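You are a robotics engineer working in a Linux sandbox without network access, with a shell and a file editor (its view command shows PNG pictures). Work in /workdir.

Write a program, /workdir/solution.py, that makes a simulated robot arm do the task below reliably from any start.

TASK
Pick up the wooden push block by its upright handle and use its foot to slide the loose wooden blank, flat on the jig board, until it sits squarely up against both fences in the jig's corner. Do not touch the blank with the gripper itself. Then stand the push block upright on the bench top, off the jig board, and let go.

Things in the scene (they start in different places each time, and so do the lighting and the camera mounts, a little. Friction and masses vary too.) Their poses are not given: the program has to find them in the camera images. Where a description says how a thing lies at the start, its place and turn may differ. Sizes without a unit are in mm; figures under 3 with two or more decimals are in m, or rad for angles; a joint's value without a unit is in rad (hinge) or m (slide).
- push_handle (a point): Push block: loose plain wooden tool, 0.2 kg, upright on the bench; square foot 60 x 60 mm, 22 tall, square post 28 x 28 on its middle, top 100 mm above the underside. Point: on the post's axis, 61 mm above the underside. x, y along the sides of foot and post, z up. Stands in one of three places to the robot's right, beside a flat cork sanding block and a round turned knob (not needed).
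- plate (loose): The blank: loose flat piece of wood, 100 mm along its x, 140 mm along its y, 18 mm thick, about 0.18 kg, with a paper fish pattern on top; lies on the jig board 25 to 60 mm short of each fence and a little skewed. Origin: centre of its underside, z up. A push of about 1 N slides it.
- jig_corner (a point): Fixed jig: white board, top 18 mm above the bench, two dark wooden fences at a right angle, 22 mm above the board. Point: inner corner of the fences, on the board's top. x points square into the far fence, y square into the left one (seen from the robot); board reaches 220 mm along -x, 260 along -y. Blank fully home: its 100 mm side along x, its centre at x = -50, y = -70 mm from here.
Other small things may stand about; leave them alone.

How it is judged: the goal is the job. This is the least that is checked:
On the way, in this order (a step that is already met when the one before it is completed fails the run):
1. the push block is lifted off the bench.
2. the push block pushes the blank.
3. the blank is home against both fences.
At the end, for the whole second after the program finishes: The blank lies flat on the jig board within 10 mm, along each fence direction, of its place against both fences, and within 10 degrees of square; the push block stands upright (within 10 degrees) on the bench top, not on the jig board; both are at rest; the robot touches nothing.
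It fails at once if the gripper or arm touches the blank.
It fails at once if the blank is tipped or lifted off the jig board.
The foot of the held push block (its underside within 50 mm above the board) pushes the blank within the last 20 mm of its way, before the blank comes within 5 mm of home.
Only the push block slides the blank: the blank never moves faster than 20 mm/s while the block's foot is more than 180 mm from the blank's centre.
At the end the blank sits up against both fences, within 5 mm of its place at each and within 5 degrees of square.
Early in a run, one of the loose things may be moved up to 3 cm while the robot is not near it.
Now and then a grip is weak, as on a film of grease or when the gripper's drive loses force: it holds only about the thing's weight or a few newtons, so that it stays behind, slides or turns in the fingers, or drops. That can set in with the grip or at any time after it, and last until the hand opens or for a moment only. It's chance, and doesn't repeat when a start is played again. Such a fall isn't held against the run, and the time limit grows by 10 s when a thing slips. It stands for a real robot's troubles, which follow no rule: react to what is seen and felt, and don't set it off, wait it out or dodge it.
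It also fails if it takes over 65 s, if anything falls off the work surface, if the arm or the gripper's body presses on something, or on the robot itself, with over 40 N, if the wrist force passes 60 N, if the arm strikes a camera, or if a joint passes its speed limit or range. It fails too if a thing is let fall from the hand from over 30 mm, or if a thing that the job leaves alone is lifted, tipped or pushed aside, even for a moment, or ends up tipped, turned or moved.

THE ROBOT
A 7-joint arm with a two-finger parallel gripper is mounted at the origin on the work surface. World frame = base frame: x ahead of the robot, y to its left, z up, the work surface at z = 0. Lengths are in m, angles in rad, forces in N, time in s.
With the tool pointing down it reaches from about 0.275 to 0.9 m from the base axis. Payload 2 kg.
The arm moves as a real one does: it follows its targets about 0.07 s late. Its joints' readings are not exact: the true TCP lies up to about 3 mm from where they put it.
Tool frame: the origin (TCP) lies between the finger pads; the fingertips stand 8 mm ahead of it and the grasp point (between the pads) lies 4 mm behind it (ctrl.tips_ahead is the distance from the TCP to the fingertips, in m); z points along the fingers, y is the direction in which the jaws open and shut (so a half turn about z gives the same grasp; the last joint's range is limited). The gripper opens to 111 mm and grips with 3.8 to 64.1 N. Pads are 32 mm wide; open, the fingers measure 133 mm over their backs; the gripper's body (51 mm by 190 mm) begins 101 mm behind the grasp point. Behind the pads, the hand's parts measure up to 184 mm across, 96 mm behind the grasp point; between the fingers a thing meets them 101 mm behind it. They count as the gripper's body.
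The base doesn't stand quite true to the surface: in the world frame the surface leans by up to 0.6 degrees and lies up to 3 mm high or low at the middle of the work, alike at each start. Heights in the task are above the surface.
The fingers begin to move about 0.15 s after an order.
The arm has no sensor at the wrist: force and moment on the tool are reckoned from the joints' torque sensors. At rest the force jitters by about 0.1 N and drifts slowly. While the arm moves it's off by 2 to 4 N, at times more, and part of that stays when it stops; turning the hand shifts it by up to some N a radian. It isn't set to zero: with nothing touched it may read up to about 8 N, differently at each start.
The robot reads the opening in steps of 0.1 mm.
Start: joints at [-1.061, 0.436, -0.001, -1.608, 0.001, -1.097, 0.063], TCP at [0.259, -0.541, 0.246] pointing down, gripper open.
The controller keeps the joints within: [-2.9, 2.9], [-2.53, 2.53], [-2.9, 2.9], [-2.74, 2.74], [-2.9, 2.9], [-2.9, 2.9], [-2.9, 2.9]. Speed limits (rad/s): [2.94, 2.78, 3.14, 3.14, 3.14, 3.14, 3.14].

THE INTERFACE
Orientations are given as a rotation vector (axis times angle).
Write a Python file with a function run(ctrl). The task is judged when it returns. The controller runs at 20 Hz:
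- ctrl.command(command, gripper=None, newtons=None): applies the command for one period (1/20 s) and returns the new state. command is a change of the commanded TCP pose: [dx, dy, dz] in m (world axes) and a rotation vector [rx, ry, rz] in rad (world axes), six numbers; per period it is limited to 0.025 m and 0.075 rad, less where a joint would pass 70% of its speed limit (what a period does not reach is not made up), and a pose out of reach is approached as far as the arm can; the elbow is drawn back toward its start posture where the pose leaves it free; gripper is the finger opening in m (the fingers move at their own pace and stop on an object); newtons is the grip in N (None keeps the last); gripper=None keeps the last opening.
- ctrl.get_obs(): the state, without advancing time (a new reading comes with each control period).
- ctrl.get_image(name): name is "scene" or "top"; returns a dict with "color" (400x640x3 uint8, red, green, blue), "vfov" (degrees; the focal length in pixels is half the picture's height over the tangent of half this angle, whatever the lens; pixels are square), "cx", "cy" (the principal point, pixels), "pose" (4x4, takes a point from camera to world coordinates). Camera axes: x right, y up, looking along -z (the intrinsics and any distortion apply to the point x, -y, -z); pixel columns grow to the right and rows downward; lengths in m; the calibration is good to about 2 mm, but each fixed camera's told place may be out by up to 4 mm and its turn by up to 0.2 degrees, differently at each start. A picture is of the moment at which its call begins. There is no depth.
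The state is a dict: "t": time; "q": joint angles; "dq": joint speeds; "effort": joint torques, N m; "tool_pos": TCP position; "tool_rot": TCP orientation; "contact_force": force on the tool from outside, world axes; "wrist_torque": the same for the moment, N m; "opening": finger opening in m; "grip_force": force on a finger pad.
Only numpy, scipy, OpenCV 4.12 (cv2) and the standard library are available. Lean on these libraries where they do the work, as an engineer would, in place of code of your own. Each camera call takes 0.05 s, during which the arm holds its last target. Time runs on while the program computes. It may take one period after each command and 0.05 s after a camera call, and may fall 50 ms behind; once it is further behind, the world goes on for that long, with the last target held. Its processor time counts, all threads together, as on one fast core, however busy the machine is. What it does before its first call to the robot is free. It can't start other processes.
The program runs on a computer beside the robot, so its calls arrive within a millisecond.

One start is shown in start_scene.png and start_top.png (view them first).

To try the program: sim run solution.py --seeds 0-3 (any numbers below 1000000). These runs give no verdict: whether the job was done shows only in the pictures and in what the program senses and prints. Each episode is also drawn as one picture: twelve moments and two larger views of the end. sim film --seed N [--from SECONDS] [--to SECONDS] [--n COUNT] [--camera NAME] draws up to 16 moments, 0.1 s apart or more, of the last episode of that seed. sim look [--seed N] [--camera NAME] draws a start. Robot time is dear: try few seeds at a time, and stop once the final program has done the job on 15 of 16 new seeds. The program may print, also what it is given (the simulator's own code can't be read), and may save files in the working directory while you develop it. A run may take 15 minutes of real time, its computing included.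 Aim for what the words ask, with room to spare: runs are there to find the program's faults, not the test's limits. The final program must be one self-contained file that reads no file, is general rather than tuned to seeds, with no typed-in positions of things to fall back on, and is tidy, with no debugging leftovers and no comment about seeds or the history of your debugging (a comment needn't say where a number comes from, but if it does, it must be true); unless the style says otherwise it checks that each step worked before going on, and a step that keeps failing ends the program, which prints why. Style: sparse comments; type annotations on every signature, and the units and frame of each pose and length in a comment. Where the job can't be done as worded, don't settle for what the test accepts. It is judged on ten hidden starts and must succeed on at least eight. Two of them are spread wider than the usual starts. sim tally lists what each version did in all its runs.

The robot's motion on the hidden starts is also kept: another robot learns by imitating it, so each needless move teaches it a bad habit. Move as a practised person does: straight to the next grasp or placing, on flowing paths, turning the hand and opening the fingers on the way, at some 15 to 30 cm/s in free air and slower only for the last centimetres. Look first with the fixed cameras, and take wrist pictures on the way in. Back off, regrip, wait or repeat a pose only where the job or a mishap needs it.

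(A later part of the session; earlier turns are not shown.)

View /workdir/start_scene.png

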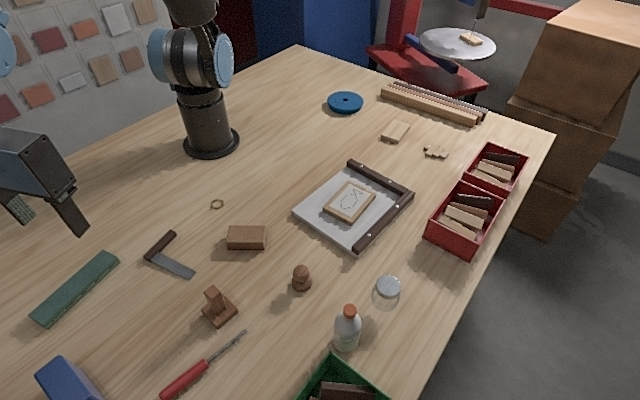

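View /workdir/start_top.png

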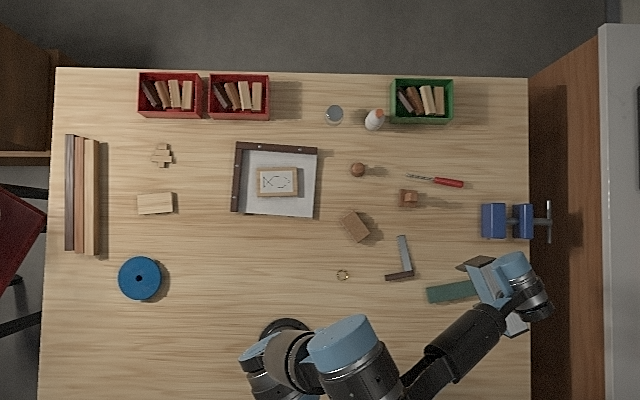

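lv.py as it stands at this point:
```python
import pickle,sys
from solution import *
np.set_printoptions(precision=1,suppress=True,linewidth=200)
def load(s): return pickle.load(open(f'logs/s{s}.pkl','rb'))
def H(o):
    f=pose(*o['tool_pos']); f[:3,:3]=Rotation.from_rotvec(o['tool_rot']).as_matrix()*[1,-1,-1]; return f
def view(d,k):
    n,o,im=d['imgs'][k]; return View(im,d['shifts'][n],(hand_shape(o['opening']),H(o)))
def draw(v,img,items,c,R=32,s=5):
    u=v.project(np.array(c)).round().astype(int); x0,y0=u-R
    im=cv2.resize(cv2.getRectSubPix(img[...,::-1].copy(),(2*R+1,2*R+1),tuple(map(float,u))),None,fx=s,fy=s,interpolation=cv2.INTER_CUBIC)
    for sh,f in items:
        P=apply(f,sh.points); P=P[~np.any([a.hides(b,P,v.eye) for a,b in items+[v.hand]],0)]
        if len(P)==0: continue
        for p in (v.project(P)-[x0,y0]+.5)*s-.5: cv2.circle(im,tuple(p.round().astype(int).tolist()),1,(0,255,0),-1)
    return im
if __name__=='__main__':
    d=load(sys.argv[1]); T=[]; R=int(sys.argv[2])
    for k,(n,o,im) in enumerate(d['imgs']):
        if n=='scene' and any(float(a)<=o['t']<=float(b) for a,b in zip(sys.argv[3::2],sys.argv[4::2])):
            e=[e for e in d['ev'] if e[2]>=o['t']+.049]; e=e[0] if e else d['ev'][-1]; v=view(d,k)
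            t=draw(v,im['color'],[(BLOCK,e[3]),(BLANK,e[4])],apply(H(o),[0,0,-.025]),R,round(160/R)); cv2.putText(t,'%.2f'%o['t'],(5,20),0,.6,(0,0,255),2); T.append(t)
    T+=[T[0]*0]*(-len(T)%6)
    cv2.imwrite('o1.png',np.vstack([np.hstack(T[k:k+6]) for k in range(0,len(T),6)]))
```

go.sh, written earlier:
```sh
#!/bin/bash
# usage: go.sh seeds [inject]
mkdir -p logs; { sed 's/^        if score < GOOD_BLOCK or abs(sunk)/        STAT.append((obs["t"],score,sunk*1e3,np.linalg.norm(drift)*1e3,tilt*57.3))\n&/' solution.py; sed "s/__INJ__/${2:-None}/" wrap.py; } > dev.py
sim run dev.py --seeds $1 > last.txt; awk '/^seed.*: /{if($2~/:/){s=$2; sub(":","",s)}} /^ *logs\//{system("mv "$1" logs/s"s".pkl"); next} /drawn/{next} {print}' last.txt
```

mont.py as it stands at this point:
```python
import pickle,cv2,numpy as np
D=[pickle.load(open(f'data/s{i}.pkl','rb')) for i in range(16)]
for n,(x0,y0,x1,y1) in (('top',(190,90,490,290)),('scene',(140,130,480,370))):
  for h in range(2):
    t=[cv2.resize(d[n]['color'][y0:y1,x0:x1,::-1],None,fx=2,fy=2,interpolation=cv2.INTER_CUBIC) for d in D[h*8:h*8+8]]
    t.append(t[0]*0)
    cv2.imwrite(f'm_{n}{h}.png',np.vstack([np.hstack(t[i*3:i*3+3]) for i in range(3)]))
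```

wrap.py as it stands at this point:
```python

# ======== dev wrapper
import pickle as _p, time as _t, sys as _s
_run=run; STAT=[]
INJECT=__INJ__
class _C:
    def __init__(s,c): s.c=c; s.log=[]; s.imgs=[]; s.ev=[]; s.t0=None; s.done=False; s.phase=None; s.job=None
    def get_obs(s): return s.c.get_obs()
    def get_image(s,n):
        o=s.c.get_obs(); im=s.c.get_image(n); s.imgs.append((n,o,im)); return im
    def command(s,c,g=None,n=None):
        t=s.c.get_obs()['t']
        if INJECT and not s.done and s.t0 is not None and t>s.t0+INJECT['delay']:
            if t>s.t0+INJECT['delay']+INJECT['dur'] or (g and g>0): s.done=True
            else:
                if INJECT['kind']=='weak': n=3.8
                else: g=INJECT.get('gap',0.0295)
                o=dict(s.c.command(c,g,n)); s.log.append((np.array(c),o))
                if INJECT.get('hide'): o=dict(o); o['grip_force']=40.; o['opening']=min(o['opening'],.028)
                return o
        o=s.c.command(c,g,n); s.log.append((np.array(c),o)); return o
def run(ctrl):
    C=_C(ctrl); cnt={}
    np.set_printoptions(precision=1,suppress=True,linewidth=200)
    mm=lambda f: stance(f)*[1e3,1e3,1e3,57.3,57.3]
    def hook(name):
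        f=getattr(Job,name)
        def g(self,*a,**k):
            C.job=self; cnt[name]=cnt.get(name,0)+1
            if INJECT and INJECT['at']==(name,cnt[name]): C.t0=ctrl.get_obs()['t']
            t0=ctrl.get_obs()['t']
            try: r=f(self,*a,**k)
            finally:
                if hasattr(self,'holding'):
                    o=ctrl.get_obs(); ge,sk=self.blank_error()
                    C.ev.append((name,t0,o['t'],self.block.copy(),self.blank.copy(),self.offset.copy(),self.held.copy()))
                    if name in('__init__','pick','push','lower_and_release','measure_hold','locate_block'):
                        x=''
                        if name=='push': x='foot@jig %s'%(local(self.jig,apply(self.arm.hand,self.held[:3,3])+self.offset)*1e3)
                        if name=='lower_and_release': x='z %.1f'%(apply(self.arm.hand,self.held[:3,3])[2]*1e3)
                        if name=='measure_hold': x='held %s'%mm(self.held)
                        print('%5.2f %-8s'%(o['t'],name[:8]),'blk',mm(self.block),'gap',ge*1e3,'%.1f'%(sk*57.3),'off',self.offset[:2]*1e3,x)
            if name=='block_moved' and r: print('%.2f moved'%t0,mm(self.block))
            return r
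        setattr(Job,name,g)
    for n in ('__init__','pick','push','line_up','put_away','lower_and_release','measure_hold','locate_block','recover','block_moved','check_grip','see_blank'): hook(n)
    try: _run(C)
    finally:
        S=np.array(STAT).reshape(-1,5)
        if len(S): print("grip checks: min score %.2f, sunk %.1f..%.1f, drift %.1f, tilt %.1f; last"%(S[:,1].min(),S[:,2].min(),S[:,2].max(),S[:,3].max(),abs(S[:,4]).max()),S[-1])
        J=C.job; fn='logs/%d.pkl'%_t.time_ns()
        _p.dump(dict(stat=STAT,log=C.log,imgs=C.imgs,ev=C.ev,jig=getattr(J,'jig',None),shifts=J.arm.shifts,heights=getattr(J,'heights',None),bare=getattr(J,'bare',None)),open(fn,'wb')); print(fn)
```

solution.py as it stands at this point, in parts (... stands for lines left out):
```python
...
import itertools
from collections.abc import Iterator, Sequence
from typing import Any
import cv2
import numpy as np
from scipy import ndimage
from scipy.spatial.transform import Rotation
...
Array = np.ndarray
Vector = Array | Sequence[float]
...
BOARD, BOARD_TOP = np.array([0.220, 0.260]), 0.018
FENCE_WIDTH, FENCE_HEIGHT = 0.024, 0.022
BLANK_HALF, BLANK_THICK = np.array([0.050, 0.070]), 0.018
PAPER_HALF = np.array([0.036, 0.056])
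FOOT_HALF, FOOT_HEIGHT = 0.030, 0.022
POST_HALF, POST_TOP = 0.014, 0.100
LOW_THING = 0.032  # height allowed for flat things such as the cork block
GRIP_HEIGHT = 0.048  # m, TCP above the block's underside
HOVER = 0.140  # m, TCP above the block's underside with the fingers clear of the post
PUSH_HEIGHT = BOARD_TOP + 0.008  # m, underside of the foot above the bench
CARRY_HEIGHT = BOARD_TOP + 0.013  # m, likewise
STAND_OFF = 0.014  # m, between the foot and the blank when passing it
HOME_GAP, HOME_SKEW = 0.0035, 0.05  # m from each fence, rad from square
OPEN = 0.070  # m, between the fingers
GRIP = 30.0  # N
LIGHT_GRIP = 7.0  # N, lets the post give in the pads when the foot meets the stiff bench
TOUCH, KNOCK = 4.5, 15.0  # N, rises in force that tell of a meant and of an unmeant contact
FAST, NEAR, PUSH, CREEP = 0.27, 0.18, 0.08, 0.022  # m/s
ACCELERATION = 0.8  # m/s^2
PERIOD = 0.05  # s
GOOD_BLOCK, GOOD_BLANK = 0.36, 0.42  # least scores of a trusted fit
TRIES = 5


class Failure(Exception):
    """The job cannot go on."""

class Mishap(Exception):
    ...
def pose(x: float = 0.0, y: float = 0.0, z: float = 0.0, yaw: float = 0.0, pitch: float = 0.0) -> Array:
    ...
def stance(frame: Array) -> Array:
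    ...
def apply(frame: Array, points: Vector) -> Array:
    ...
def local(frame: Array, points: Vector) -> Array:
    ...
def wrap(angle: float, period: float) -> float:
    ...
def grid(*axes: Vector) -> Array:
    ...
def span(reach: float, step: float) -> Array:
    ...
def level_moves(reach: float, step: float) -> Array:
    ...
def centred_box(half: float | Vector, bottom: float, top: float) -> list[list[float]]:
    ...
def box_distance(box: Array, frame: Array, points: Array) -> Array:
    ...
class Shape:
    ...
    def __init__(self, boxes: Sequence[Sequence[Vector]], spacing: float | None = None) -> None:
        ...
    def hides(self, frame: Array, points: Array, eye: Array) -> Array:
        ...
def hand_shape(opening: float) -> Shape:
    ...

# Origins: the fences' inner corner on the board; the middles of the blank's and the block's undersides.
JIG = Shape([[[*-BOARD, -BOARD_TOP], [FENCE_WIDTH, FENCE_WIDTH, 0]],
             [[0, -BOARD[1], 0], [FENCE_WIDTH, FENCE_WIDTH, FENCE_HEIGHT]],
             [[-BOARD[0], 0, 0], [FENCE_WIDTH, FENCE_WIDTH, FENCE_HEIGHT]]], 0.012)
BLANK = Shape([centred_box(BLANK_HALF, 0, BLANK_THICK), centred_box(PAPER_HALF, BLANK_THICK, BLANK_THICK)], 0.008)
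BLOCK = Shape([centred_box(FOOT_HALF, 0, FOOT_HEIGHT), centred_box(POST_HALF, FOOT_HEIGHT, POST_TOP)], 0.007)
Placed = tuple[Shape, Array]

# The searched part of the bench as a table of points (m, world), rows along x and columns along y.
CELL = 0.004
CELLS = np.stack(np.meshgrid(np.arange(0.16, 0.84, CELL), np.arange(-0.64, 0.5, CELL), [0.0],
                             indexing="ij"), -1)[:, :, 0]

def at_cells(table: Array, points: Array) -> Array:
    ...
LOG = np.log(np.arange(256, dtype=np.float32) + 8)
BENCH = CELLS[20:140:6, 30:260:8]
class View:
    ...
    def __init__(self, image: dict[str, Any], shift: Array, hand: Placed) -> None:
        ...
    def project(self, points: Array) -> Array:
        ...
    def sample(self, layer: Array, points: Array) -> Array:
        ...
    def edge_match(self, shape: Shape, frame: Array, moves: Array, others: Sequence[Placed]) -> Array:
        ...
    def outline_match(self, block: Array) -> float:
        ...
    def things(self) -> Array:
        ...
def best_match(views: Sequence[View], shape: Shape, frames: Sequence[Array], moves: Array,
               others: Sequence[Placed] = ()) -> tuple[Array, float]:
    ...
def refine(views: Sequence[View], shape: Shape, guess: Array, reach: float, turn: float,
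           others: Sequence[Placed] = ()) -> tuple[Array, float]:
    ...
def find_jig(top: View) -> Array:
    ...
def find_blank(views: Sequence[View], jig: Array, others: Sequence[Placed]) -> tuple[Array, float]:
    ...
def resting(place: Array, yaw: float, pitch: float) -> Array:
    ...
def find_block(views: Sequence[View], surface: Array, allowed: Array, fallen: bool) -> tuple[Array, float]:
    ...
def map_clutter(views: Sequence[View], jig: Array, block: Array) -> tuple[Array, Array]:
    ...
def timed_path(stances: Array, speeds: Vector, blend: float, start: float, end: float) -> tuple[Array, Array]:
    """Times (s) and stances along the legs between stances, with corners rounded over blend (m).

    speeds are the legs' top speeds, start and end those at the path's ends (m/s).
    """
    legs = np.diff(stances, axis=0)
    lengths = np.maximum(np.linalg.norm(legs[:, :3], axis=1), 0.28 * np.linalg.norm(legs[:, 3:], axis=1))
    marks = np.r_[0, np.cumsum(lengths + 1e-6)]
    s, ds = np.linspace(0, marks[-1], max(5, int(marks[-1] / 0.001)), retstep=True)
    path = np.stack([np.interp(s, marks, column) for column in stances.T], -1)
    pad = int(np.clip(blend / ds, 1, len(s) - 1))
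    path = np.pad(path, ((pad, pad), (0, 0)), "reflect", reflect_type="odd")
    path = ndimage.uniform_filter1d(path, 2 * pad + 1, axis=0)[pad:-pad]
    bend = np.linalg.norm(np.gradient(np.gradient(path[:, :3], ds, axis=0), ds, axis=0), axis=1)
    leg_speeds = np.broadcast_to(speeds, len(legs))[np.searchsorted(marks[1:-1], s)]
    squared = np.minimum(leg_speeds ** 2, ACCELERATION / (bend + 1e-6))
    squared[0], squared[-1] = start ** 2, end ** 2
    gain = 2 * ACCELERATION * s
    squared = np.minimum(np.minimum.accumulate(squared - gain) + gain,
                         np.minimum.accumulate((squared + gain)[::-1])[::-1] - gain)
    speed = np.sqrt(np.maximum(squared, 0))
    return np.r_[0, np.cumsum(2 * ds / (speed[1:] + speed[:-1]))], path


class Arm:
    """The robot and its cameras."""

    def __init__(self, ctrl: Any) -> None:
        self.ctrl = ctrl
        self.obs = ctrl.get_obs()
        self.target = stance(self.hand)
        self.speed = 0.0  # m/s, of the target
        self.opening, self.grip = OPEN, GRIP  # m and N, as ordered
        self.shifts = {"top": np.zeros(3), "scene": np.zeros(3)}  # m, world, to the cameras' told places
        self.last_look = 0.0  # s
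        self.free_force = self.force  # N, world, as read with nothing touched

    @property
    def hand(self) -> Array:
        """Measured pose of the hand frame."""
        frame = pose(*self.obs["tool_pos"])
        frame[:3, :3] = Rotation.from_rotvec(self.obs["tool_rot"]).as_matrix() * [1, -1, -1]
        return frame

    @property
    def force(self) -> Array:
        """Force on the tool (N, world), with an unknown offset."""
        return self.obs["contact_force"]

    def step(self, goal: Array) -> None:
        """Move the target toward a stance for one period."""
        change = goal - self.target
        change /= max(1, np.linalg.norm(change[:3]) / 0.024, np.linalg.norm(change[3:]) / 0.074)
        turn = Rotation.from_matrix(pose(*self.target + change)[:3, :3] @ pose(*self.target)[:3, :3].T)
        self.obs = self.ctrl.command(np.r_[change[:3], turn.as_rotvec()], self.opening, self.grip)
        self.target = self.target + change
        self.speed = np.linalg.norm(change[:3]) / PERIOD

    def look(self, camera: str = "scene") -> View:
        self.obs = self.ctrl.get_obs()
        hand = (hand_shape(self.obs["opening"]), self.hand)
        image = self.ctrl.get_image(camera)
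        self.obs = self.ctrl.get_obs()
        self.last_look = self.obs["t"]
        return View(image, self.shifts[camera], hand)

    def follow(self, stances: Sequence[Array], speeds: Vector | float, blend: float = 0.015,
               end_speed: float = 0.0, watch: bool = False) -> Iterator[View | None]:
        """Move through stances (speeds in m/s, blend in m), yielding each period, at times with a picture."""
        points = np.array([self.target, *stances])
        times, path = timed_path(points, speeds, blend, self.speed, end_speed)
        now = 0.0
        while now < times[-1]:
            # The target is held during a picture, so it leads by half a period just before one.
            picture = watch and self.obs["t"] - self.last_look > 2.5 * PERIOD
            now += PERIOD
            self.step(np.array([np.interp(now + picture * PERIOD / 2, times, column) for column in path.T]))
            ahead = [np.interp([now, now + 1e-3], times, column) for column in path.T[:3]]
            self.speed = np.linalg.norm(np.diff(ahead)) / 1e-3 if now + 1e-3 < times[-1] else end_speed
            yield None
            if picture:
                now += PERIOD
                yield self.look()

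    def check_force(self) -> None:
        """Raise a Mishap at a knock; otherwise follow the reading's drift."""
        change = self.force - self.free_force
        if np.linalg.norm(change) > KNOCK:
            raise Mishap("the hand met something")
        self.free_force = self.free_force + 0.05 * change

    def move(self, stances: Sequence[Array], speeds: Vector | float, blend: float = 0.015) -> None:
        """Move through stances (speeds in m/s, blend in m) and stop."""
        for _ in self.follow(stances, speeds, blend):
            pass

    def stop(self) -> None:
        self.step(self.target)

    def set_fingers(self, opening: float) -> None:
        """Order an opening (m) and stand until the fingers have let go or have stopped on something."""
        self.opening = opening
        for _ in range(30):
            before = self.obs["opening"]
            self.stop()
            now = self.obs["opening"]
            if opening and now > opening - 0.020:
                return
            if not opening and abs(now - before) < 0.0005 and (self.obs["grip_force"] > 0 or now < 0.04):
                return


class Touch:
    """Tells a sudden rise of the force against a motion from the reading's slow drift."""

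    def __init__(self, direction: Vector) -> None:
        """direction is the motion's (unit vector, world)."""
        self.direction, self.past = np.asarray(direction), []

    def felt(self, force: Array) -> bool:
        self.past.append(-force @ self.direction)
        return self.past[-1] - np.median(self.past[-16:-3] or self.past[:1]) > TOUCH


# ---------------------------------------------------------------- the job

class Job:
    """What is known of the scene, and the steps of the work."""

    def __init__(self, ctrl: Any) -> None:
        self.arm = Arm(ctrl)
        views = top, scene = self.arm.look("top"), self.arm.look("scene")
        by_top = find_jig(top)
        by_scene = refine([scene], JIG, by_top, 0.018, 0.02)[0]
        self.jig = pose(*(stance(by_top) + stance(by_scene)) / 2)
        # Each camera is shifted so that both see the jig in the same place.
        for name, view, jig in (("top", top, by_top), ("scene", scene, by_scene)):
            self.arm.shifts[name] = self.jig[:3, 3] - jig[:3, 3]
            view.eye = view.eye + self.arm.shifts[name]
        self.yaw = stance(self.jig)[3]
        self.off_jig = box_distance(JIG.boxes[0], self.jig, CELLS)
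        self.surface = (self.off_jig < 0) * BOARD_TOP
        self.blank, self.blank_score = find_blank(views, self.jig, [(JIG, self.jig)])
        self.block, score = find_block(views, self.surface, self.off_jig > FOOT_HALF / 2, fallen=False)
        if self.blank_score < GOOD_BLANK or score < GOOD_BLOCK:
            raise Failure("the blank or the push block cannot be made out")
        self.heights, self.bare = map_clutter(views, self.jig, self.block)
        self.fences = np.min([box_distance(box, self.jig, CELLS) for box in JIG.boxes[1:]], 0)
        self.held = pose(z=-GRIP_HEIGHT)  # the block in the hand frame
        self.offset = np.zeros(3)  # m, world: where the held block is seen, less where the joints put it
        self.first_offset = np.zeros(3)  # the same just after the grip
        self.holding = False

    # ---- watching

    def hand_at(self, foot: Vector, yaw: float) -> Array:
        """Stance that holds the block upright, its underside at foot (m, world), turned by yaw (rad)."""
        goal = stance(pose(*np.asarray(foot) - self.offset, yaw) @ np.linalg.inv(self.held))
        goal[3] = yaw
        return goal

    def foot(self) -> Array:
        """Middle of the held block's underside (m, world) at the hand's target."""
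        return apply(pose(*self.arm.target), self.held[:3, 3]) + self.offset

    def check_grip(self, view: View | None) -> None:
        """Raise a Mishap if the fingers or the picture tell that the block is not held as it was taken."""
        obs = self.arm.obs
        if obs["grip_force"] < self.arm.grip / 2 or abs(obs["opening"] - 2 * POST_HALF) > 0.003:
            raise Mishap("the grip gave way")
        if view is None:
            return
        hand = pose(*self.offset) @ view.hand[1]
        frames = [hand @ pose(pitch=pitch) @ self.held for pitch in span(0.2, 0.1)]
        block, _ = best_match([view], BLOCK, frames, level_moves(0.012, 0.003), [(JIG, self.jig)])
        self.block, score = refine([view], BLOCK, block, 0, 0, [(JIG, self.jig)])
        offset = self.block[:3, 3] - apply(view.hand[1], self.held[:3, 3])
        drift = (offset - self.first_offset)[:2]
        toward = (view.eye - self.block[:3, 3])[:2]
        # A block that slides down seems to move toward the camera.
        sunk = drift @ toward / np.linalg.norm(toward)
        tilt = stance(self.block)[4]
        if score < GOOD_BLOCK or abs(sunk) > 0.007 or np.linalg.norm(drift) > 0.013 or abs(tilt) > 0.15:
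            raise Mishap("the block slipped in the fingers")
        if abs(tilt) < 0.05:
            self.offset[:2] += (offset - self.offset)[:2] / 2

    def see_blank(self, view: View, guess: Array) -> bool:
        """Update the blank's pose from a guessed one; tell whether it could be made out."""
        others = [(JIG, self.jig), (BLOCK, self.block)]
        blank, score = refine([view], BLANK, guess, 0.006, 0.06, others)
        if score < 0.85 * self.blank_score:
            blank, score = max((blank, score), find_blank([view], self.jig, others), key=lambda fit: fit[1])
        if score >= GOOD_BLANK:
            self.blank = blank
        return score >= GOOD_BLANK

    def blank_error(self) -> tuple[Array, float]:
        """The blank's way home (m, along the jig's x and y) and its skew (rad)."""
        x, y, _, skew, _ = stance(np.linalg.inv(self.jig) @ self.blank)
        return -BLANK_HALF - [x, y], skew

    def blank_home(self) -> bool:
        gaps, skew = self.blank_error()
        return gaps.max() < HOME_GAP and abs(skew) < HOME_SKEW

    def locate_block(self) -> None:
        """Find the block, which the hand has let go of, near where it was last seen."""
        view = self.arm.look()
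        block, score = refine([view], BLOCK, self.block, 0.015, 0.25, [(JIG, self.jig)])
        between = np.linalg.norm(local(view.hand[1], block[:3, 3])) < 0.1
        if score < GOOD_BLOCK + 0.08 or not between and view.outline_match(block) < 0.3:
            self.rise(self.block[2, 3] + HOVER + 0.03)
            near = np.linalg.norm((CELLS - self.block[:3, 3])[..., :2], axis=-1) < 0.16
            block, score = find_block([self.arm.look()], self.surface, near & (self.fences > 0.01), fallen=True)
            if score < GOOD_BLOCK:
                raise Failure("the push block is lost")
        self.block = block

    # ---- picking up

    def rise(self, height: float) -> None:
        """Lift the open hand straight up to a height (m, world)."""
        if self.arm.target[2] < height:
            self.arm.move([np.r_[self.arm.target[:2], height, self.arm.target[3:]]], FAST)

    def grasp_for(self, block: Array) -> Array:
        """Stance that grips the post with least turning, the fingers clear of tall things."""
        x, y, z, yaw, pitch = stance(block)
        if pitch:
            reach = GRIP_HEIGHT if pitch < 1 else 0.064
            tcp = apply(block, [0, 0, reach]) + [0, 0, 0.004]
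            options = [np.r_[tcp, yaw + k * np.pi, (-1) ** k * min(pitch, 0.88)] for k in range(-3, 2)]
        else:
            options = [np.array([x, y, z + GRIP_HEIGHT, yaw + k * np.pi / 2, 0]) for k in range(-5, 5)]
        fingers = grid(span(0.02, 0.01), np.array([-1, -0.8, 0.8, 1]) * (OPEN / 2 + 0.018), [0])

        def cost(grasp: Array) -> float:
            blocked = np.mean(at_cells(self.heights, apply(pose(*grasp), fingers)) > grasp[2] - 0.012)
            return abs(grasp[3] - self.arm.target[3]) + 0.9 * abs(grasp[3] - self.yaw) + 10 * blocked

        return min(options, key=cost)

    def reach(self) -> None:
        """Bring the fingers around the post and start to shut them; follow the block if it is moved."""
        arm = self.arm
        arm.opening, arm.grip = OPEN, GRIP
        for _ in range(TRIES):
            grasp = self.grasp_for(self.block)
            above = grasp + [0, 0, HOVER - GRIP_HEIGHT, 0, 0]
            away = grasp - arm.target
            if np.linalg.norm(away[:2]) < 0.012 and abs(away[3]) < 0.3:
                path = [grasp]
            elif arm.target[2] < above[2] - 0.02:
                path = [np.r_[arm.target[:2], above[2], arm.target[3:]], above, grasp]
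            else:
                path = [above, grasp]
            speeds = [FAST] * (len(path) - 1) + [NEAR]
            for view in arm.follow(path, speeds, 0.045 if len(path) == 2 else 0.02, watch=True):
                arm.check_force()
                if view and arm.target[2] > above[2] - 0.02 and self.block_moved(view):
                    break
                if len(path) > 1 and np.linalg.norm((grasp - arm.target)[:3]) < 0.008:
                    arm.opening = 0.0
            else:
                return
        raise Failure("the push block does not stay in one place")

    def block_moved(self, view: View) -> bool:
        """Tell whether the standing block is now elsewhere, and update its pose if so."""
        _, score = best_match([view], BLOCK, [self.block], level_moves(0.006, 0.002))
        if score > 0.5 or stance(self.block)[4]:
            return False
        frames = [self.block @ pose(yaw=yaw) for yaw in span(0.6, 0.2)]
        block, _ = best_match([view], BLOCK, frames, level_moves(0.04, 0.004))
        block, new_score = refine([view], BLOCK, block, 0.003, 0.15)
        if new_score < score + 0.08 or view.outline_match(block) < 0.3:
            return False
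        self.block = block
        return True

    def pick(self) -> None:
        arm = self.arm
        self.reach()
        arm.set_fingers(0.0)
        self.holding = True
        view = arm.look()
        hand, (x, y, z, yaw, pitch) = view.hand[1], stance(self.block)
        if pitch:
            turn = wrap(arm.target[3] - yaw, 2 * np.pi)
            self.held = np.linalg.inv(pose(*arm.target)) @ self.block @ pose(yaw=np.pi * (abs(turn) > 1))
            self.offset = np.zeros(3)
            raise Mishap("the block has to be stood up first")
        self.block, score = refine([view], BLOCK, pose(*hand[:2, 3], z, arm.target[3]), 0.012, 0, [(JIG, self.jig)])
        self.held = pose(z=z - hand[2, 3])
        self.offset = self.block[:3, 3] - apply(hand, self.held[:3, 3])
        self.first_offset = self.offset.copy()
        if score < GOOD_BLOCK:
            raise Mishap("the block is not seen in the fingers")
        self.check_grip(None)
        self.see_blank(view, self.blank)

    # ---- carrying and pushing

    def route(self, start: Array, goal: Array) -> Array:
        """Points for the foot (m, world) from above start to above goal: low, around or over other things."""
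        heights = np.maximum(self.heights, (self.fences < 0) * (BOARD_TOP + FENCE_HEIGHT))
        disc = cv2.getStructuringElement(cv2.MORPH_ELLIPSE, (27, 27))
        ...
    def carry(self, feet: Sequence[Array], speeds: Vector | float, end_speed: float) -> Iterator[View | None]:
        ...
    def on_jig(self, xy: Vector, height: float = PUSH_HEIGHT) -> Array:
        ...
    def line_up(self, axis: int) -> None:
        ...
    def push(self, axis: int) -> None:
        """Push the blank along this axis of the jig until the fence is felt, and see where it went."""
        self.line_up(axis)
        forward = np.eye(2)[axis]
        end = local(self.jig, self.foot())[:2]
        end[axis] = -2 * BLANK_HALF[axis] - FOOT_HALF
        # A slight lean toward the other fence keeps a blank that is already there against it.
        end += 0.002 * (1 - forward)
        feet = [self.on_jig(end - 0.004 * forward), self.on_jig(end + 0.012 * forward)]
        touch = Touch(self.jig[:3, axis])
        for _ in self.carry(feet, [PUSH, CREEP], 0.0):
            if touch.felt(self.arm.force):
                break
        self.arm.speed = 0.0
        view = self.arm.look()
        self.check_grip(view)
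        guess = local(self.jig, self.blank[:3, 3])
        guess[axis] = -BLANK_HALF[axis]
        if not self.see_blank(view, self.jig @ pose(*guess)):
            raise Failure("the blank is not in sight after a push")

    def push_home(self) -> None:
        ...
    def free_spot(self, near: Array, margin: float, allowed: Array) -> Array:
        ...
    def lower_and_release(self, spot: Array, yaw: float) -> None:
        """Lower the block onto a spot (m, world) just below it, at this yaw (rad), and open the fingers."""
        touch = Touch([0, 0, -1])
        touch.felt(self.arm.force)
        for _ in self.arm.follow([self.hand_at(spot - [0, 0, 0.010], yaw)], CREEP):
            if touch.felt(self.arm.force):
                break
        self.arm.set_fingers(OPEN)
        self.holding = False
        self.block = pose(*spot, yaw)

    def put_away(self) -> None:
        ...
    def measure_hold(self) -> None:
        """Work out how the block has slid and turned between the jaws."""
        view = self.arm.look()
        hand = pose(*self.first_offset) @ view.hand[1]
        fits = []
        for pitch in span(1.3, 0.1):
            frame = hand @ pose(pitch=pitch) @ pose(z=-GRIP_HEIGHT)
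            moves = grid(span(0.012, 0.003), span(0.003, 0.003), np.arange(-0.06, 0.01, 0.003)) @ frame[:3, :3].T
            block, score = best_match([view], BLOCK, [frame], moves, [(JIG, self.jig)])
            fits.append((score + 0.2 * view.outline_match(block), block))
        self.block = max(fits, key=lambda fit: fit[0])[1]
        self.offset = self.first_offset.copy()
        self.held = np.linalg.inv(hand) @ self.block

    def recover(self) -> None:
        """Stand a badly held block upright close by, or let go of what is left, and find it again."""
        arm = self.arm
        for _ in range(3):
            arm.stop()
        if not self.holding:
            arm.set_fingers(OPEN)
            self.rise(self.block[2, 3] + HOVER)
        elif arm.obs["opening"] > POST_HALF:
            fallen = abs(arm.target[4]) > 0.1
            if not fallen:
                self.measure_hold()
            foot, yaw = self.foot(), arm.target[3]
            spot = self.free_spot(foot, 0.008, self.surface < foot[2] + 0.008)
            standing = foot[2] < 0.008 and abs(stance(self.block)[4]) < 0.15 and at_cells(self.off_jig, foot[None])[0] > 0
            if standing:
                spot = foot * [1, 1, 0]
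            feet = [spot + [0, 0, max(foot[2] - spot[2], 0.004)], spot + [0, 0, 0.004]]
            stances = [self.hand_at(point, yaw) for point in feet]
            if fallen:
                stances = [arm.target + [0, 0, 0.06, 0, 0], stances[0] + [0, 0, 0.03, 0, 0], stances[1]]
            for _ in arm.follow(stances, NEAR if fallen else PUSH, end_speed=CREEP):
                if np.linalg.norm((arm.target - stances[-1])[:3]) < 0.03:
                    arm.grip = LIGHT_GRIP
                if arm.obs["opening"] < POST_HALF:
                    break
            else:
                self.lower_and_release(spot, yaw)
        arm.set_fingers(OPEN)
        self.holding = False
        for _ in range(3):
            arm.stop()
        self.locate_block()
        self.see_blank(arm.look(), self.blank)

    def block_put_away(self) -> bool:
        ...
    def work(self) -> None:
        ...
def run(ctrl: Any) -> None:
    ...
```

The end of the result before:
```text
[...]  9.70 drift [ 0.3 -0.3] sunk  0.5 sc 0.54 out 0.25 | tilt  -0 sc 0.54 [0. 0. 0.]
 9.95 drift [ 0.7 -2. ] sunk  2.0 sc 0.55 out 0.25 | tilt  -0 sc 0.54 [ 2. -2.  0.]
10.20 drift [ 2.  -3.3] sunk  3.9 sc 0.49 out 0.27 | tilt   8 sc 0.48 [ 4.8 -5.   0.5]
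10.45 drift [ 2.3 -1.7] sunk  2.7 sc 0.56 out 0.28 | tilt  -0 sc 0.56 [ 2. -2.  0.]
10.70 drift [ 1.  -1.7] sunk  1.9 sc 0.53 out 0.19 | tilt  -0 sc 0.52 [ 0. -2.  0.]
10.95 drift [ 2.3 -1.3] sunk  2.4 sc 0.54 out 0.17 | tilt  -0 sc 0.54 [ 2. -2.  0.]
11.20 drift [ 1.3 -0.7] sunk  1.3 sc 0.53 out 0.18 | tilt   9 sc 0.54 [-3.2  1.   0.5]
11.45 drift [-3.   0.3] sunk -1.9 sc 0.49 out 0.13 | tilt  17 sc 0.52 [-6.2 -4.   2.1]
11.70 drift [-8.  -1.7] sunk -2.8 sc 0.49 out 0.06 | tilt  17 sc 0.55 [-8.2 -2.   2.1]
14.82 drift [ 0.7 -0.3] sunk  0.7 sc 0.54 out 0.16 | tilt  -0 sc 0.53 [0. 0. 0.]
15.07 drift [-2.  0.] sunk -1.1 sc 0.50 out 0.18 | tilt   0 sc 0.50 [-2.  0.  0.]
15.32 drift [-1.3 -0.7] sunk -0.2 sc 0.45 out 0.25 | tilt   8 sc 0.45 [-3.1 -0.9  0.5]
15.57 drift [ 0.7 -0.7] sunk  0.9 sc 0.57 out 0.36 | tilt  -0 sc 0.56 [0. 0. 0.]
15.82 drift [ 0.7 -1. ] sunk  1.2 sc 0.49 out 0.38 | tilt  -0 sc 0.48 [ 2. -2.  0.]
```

```bash
cd /workdir; python3 - <<'E'
s=open('solution.py').read()
def rep(a,b):
    global s
    assert s.count(a)==1,(s.count(a),a); s=s.replace(a,b)
rep("Placed = tuple","FOOT = Shape(BLOCK.boxes[:1], 0.005)\nPlaced = tuple")
a=s.index("        hand = pose(*self.offset) @ view.hand[1]\n"); b=s.index("    def see_blank")
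s=s[:a]+'''        offset, score = self.see_foot(view)
        toward = (view.eye - self.block[:3, 3]) * [1, 1, 0]
        # A block that slides down seems to move toward the camera; one that turns swings its foot.
        sunk = (offset - self.first_offset) @ toward / np.linalg.norm(toward)
        swung = np.linalg.norm(offset - self.last_sure[0])
        leeway = 0.007 * (1 + abs(self.arm.target[3] - self.last_sure[1]))
        if score < GOOD_FOOT or abs(sunk) > 0.008 or swung > leeway:
            raise Mishap("the block slipped in the fingers")
        self.offset = (self.offset + offset) / 2

    def see_foot(self, view: View) -> tuple[Array, float]:
        """Update the held block's pose; give its offset (m, world) from where the joints put it, and a score."""
        expected = view.hand[1] @ self.held
        others = [(JIG, self.jig), (BLOCK, pose(*self.offset) @ expected)]
        self.block, score = refine([view], FOOT, pose(*self.offset) @ expected, 0.015, 0, others[:1])
        return self.block[:3, 3] - expected[:3, 3], score

'''.replace('''        others = [(JIG, self.jig), (BLOCK, pose(*self.offset) @ expected)]
''','').replace("others[:1]","[(JIG, self.jig)]")+s[b:]
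rep("GOOD_BLOCK, GOOD_BLANK = 0.36, 0.42","GOOD_FOOT, GOOD_BLOCK, GOOD_BLANK = 0.28, 0.36, 0.42")
rep("""        self.holding = False

    # ---- watching""","""        self.last_sure = (self.offset, 0.0)  # the same at the last grip or push, and the hand's yaw (rad) then
        self.holding = False

    # ---- watching""")
a=s.index("        hand, (x, y, z, yaw, pitch) = view.hand[1]"); b=s.index("    # ---- carrying")
s=s[:a]+'''        _, _, surface, yaw, pitch = stance(self.block)
        self.offset = np.zeros(3)
        if pitch:
            reverse = np.cos(arm.target[3] - yaw) < 0
            self.held = np.linalg.inv(pose(*arm.target)) @ self.block @ pose(yaw=np.pi * reverse)
            raise Mishap("the block has to be stood up first")
        self.held = pose(z=surface - view.hand[1][2, 3])
        self.offset, score = self.see_foot(view)
        self.first_offset, self.last_sure = self.offset, (self.offset, arm.target[3])
        if score < GOOD_FOOT:
            raise Mishap("the block is not seen in the fingers")
        self.check_grip(None)
        self.see_blank(view, self.blank)

'''+s[b:]
rep("""        self.line_up(axis)
""","""        self.line_up(axis)
        self.last_sure = (self.offset, self.yaw)
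""")
rep("""        self.offset = self.first_offset.copy()
        self.held = np.linalg.inv(hand) @ self.block
""","""        self.offset = self.first_offset
        self.held = np.linalg.inv(hand) @ self.block
        # A block that leans only a little settles upright by itself.
        if abs(stance(self.held)[4]) < 0.3:
            self.held = pose(*self.held[:3, 3])
        self.see_blank(view, self.blank)
""")
rep("foot[2] < 0.008 and abs(stance(self.block)[4]) < 0.15 and at_cells(self.off_jig, foot[None])[0] > 0","foot[2] < 0.010 and at_cells(self.off_jig, foot[None])[0] > FOOT_HALF - CELL")
open('solution.py','w').write(s)
E
sed -i 's/sed .s\/^        if score < GOOD_BLOCK.*solution.py;/sed '"'"'s\/^        if score < GOOD_FOOT or abs(sunk)\/        STAT.append((obs["t"],score,sunk*1e3,swung*1e3,swung\/leeway*10))\\n\&\/'"'"' solution.py;/' go.sh; sed -i 's/tilt %.1f; last/swing share x10 %.1f; last/' wrap.py; cat go.sh
cat > tj.py <<'E'
from lv import *
import time
class Fake:
    def __init__(s,d): s.d=d
    def get_obs(s): return s.d['obs']
    def get_image(s,n): return s.d[n]
T=[]
for i in range(int(sys.argv[1]),int(sys.argv[2])):
    d=pickle.load(open(f'data/s{i}.pkl','rb')); J=Job(Fake(d))
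    v=View(d['top'],J.arm.shifts['top'],(hand_shape(.1),J.arm.hand))
    im=v.sample(d['top']['color'],CELLS+[0,0,.015])[...,::-1].copy()
    im[~J.bare]=(255,255,0)
    m=J.heights>0; im[m]=cv2.applyColorMap(np.clip(J.heights*2550,0,255).astype(np.uint8),cv2.COLORMAP_JET)[m]
    B=local(J.jig,J.blank[:3,3]); t=time.process_time(); r=J.route(J.block[:3,3],J.on_jig([B[0],B[1]-.15])); t=time.process_time()-t
    sp=J.free_spot(J.on_jig([-.13,-.07]),.025,(local(J.jig,CELLS)[...,0]<-.144)&(J.off_jig>0))
    im=cv2.resize(im,None,fx=2,fy=2,interpolation=0)
    px=lambda p: tuple((((p[:2]-CELLS[0,0,:2])/CELL)[::-1]*2+1).astype(int).tolist())
    for p in r: cv2.circle(im,px(p),2,(255,255,255) if p[2]<.035 else (255,0,255) if p[2]<.045 else (0,0,255),-1)
    cv2.circle(im,px(sp),15,(255,255,255),1)
    T.append(im[::-1,::-1][:,40:-30]); print(i,'zmax %.0f'%(r[:,2].max()*1e3),'grasp yaw %.0f'%(J.grasp_for(J.block)[3]*57.3),'%.0f ms'%(t*1e3))
cv2.imwrite('o1.png',np.vstack([np.hstack(T[k:k+4]) for k in range(0,len(T),4)]))
E
python3 tj.py 0 16
```

View /workdir/o1.png

```text
#!/bin/bash
# usage: go.sh seeds [inject]
mkdir -p logs; { sed 's/^        if score < GOOD_FOOT or abs(sunk)/        STAT.append((obs["t"],score,sunk*1e3,swung*1e3,swung/leeway*10))\n&/' solution.py; sed "s/__INJ__/${2:-None}/" wrap.py; } > dev.py
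sim run dev.py --seeds $1 > last.txt; awk '/^seed.*: /{if($2~/:/){s=$2; sub(":","",s)}} /^ *logs\//{system("mv "$1" logs/s"s".pkl"); next} /drawn/{next} {print}' last.txt
0 zmax 31 grasp yaw -29 3 ms
1 zmax 42 grasp yaw -2 2 ms
2 zmax 105 grasp yaw -27 2 ms
3 zmax 31 grasp yaw 2 2 ms
4 zmax 105 grasp yaw -4 2 ms
Traceback (most recent call last):
  File "/workdir/tj.py", line 9, in <module>
    d=pickle.load(open(f'data/s{i}.pkl','rb')); J=Job(Fake(d))
                                                  ~~~^^^^^^^^^
  File "/workdir/solution.py", line 475, in __init__
    raise Failure("the blank or the push block cannot be made out")
solution.Failure: the blank or the push block cannot be made out
```

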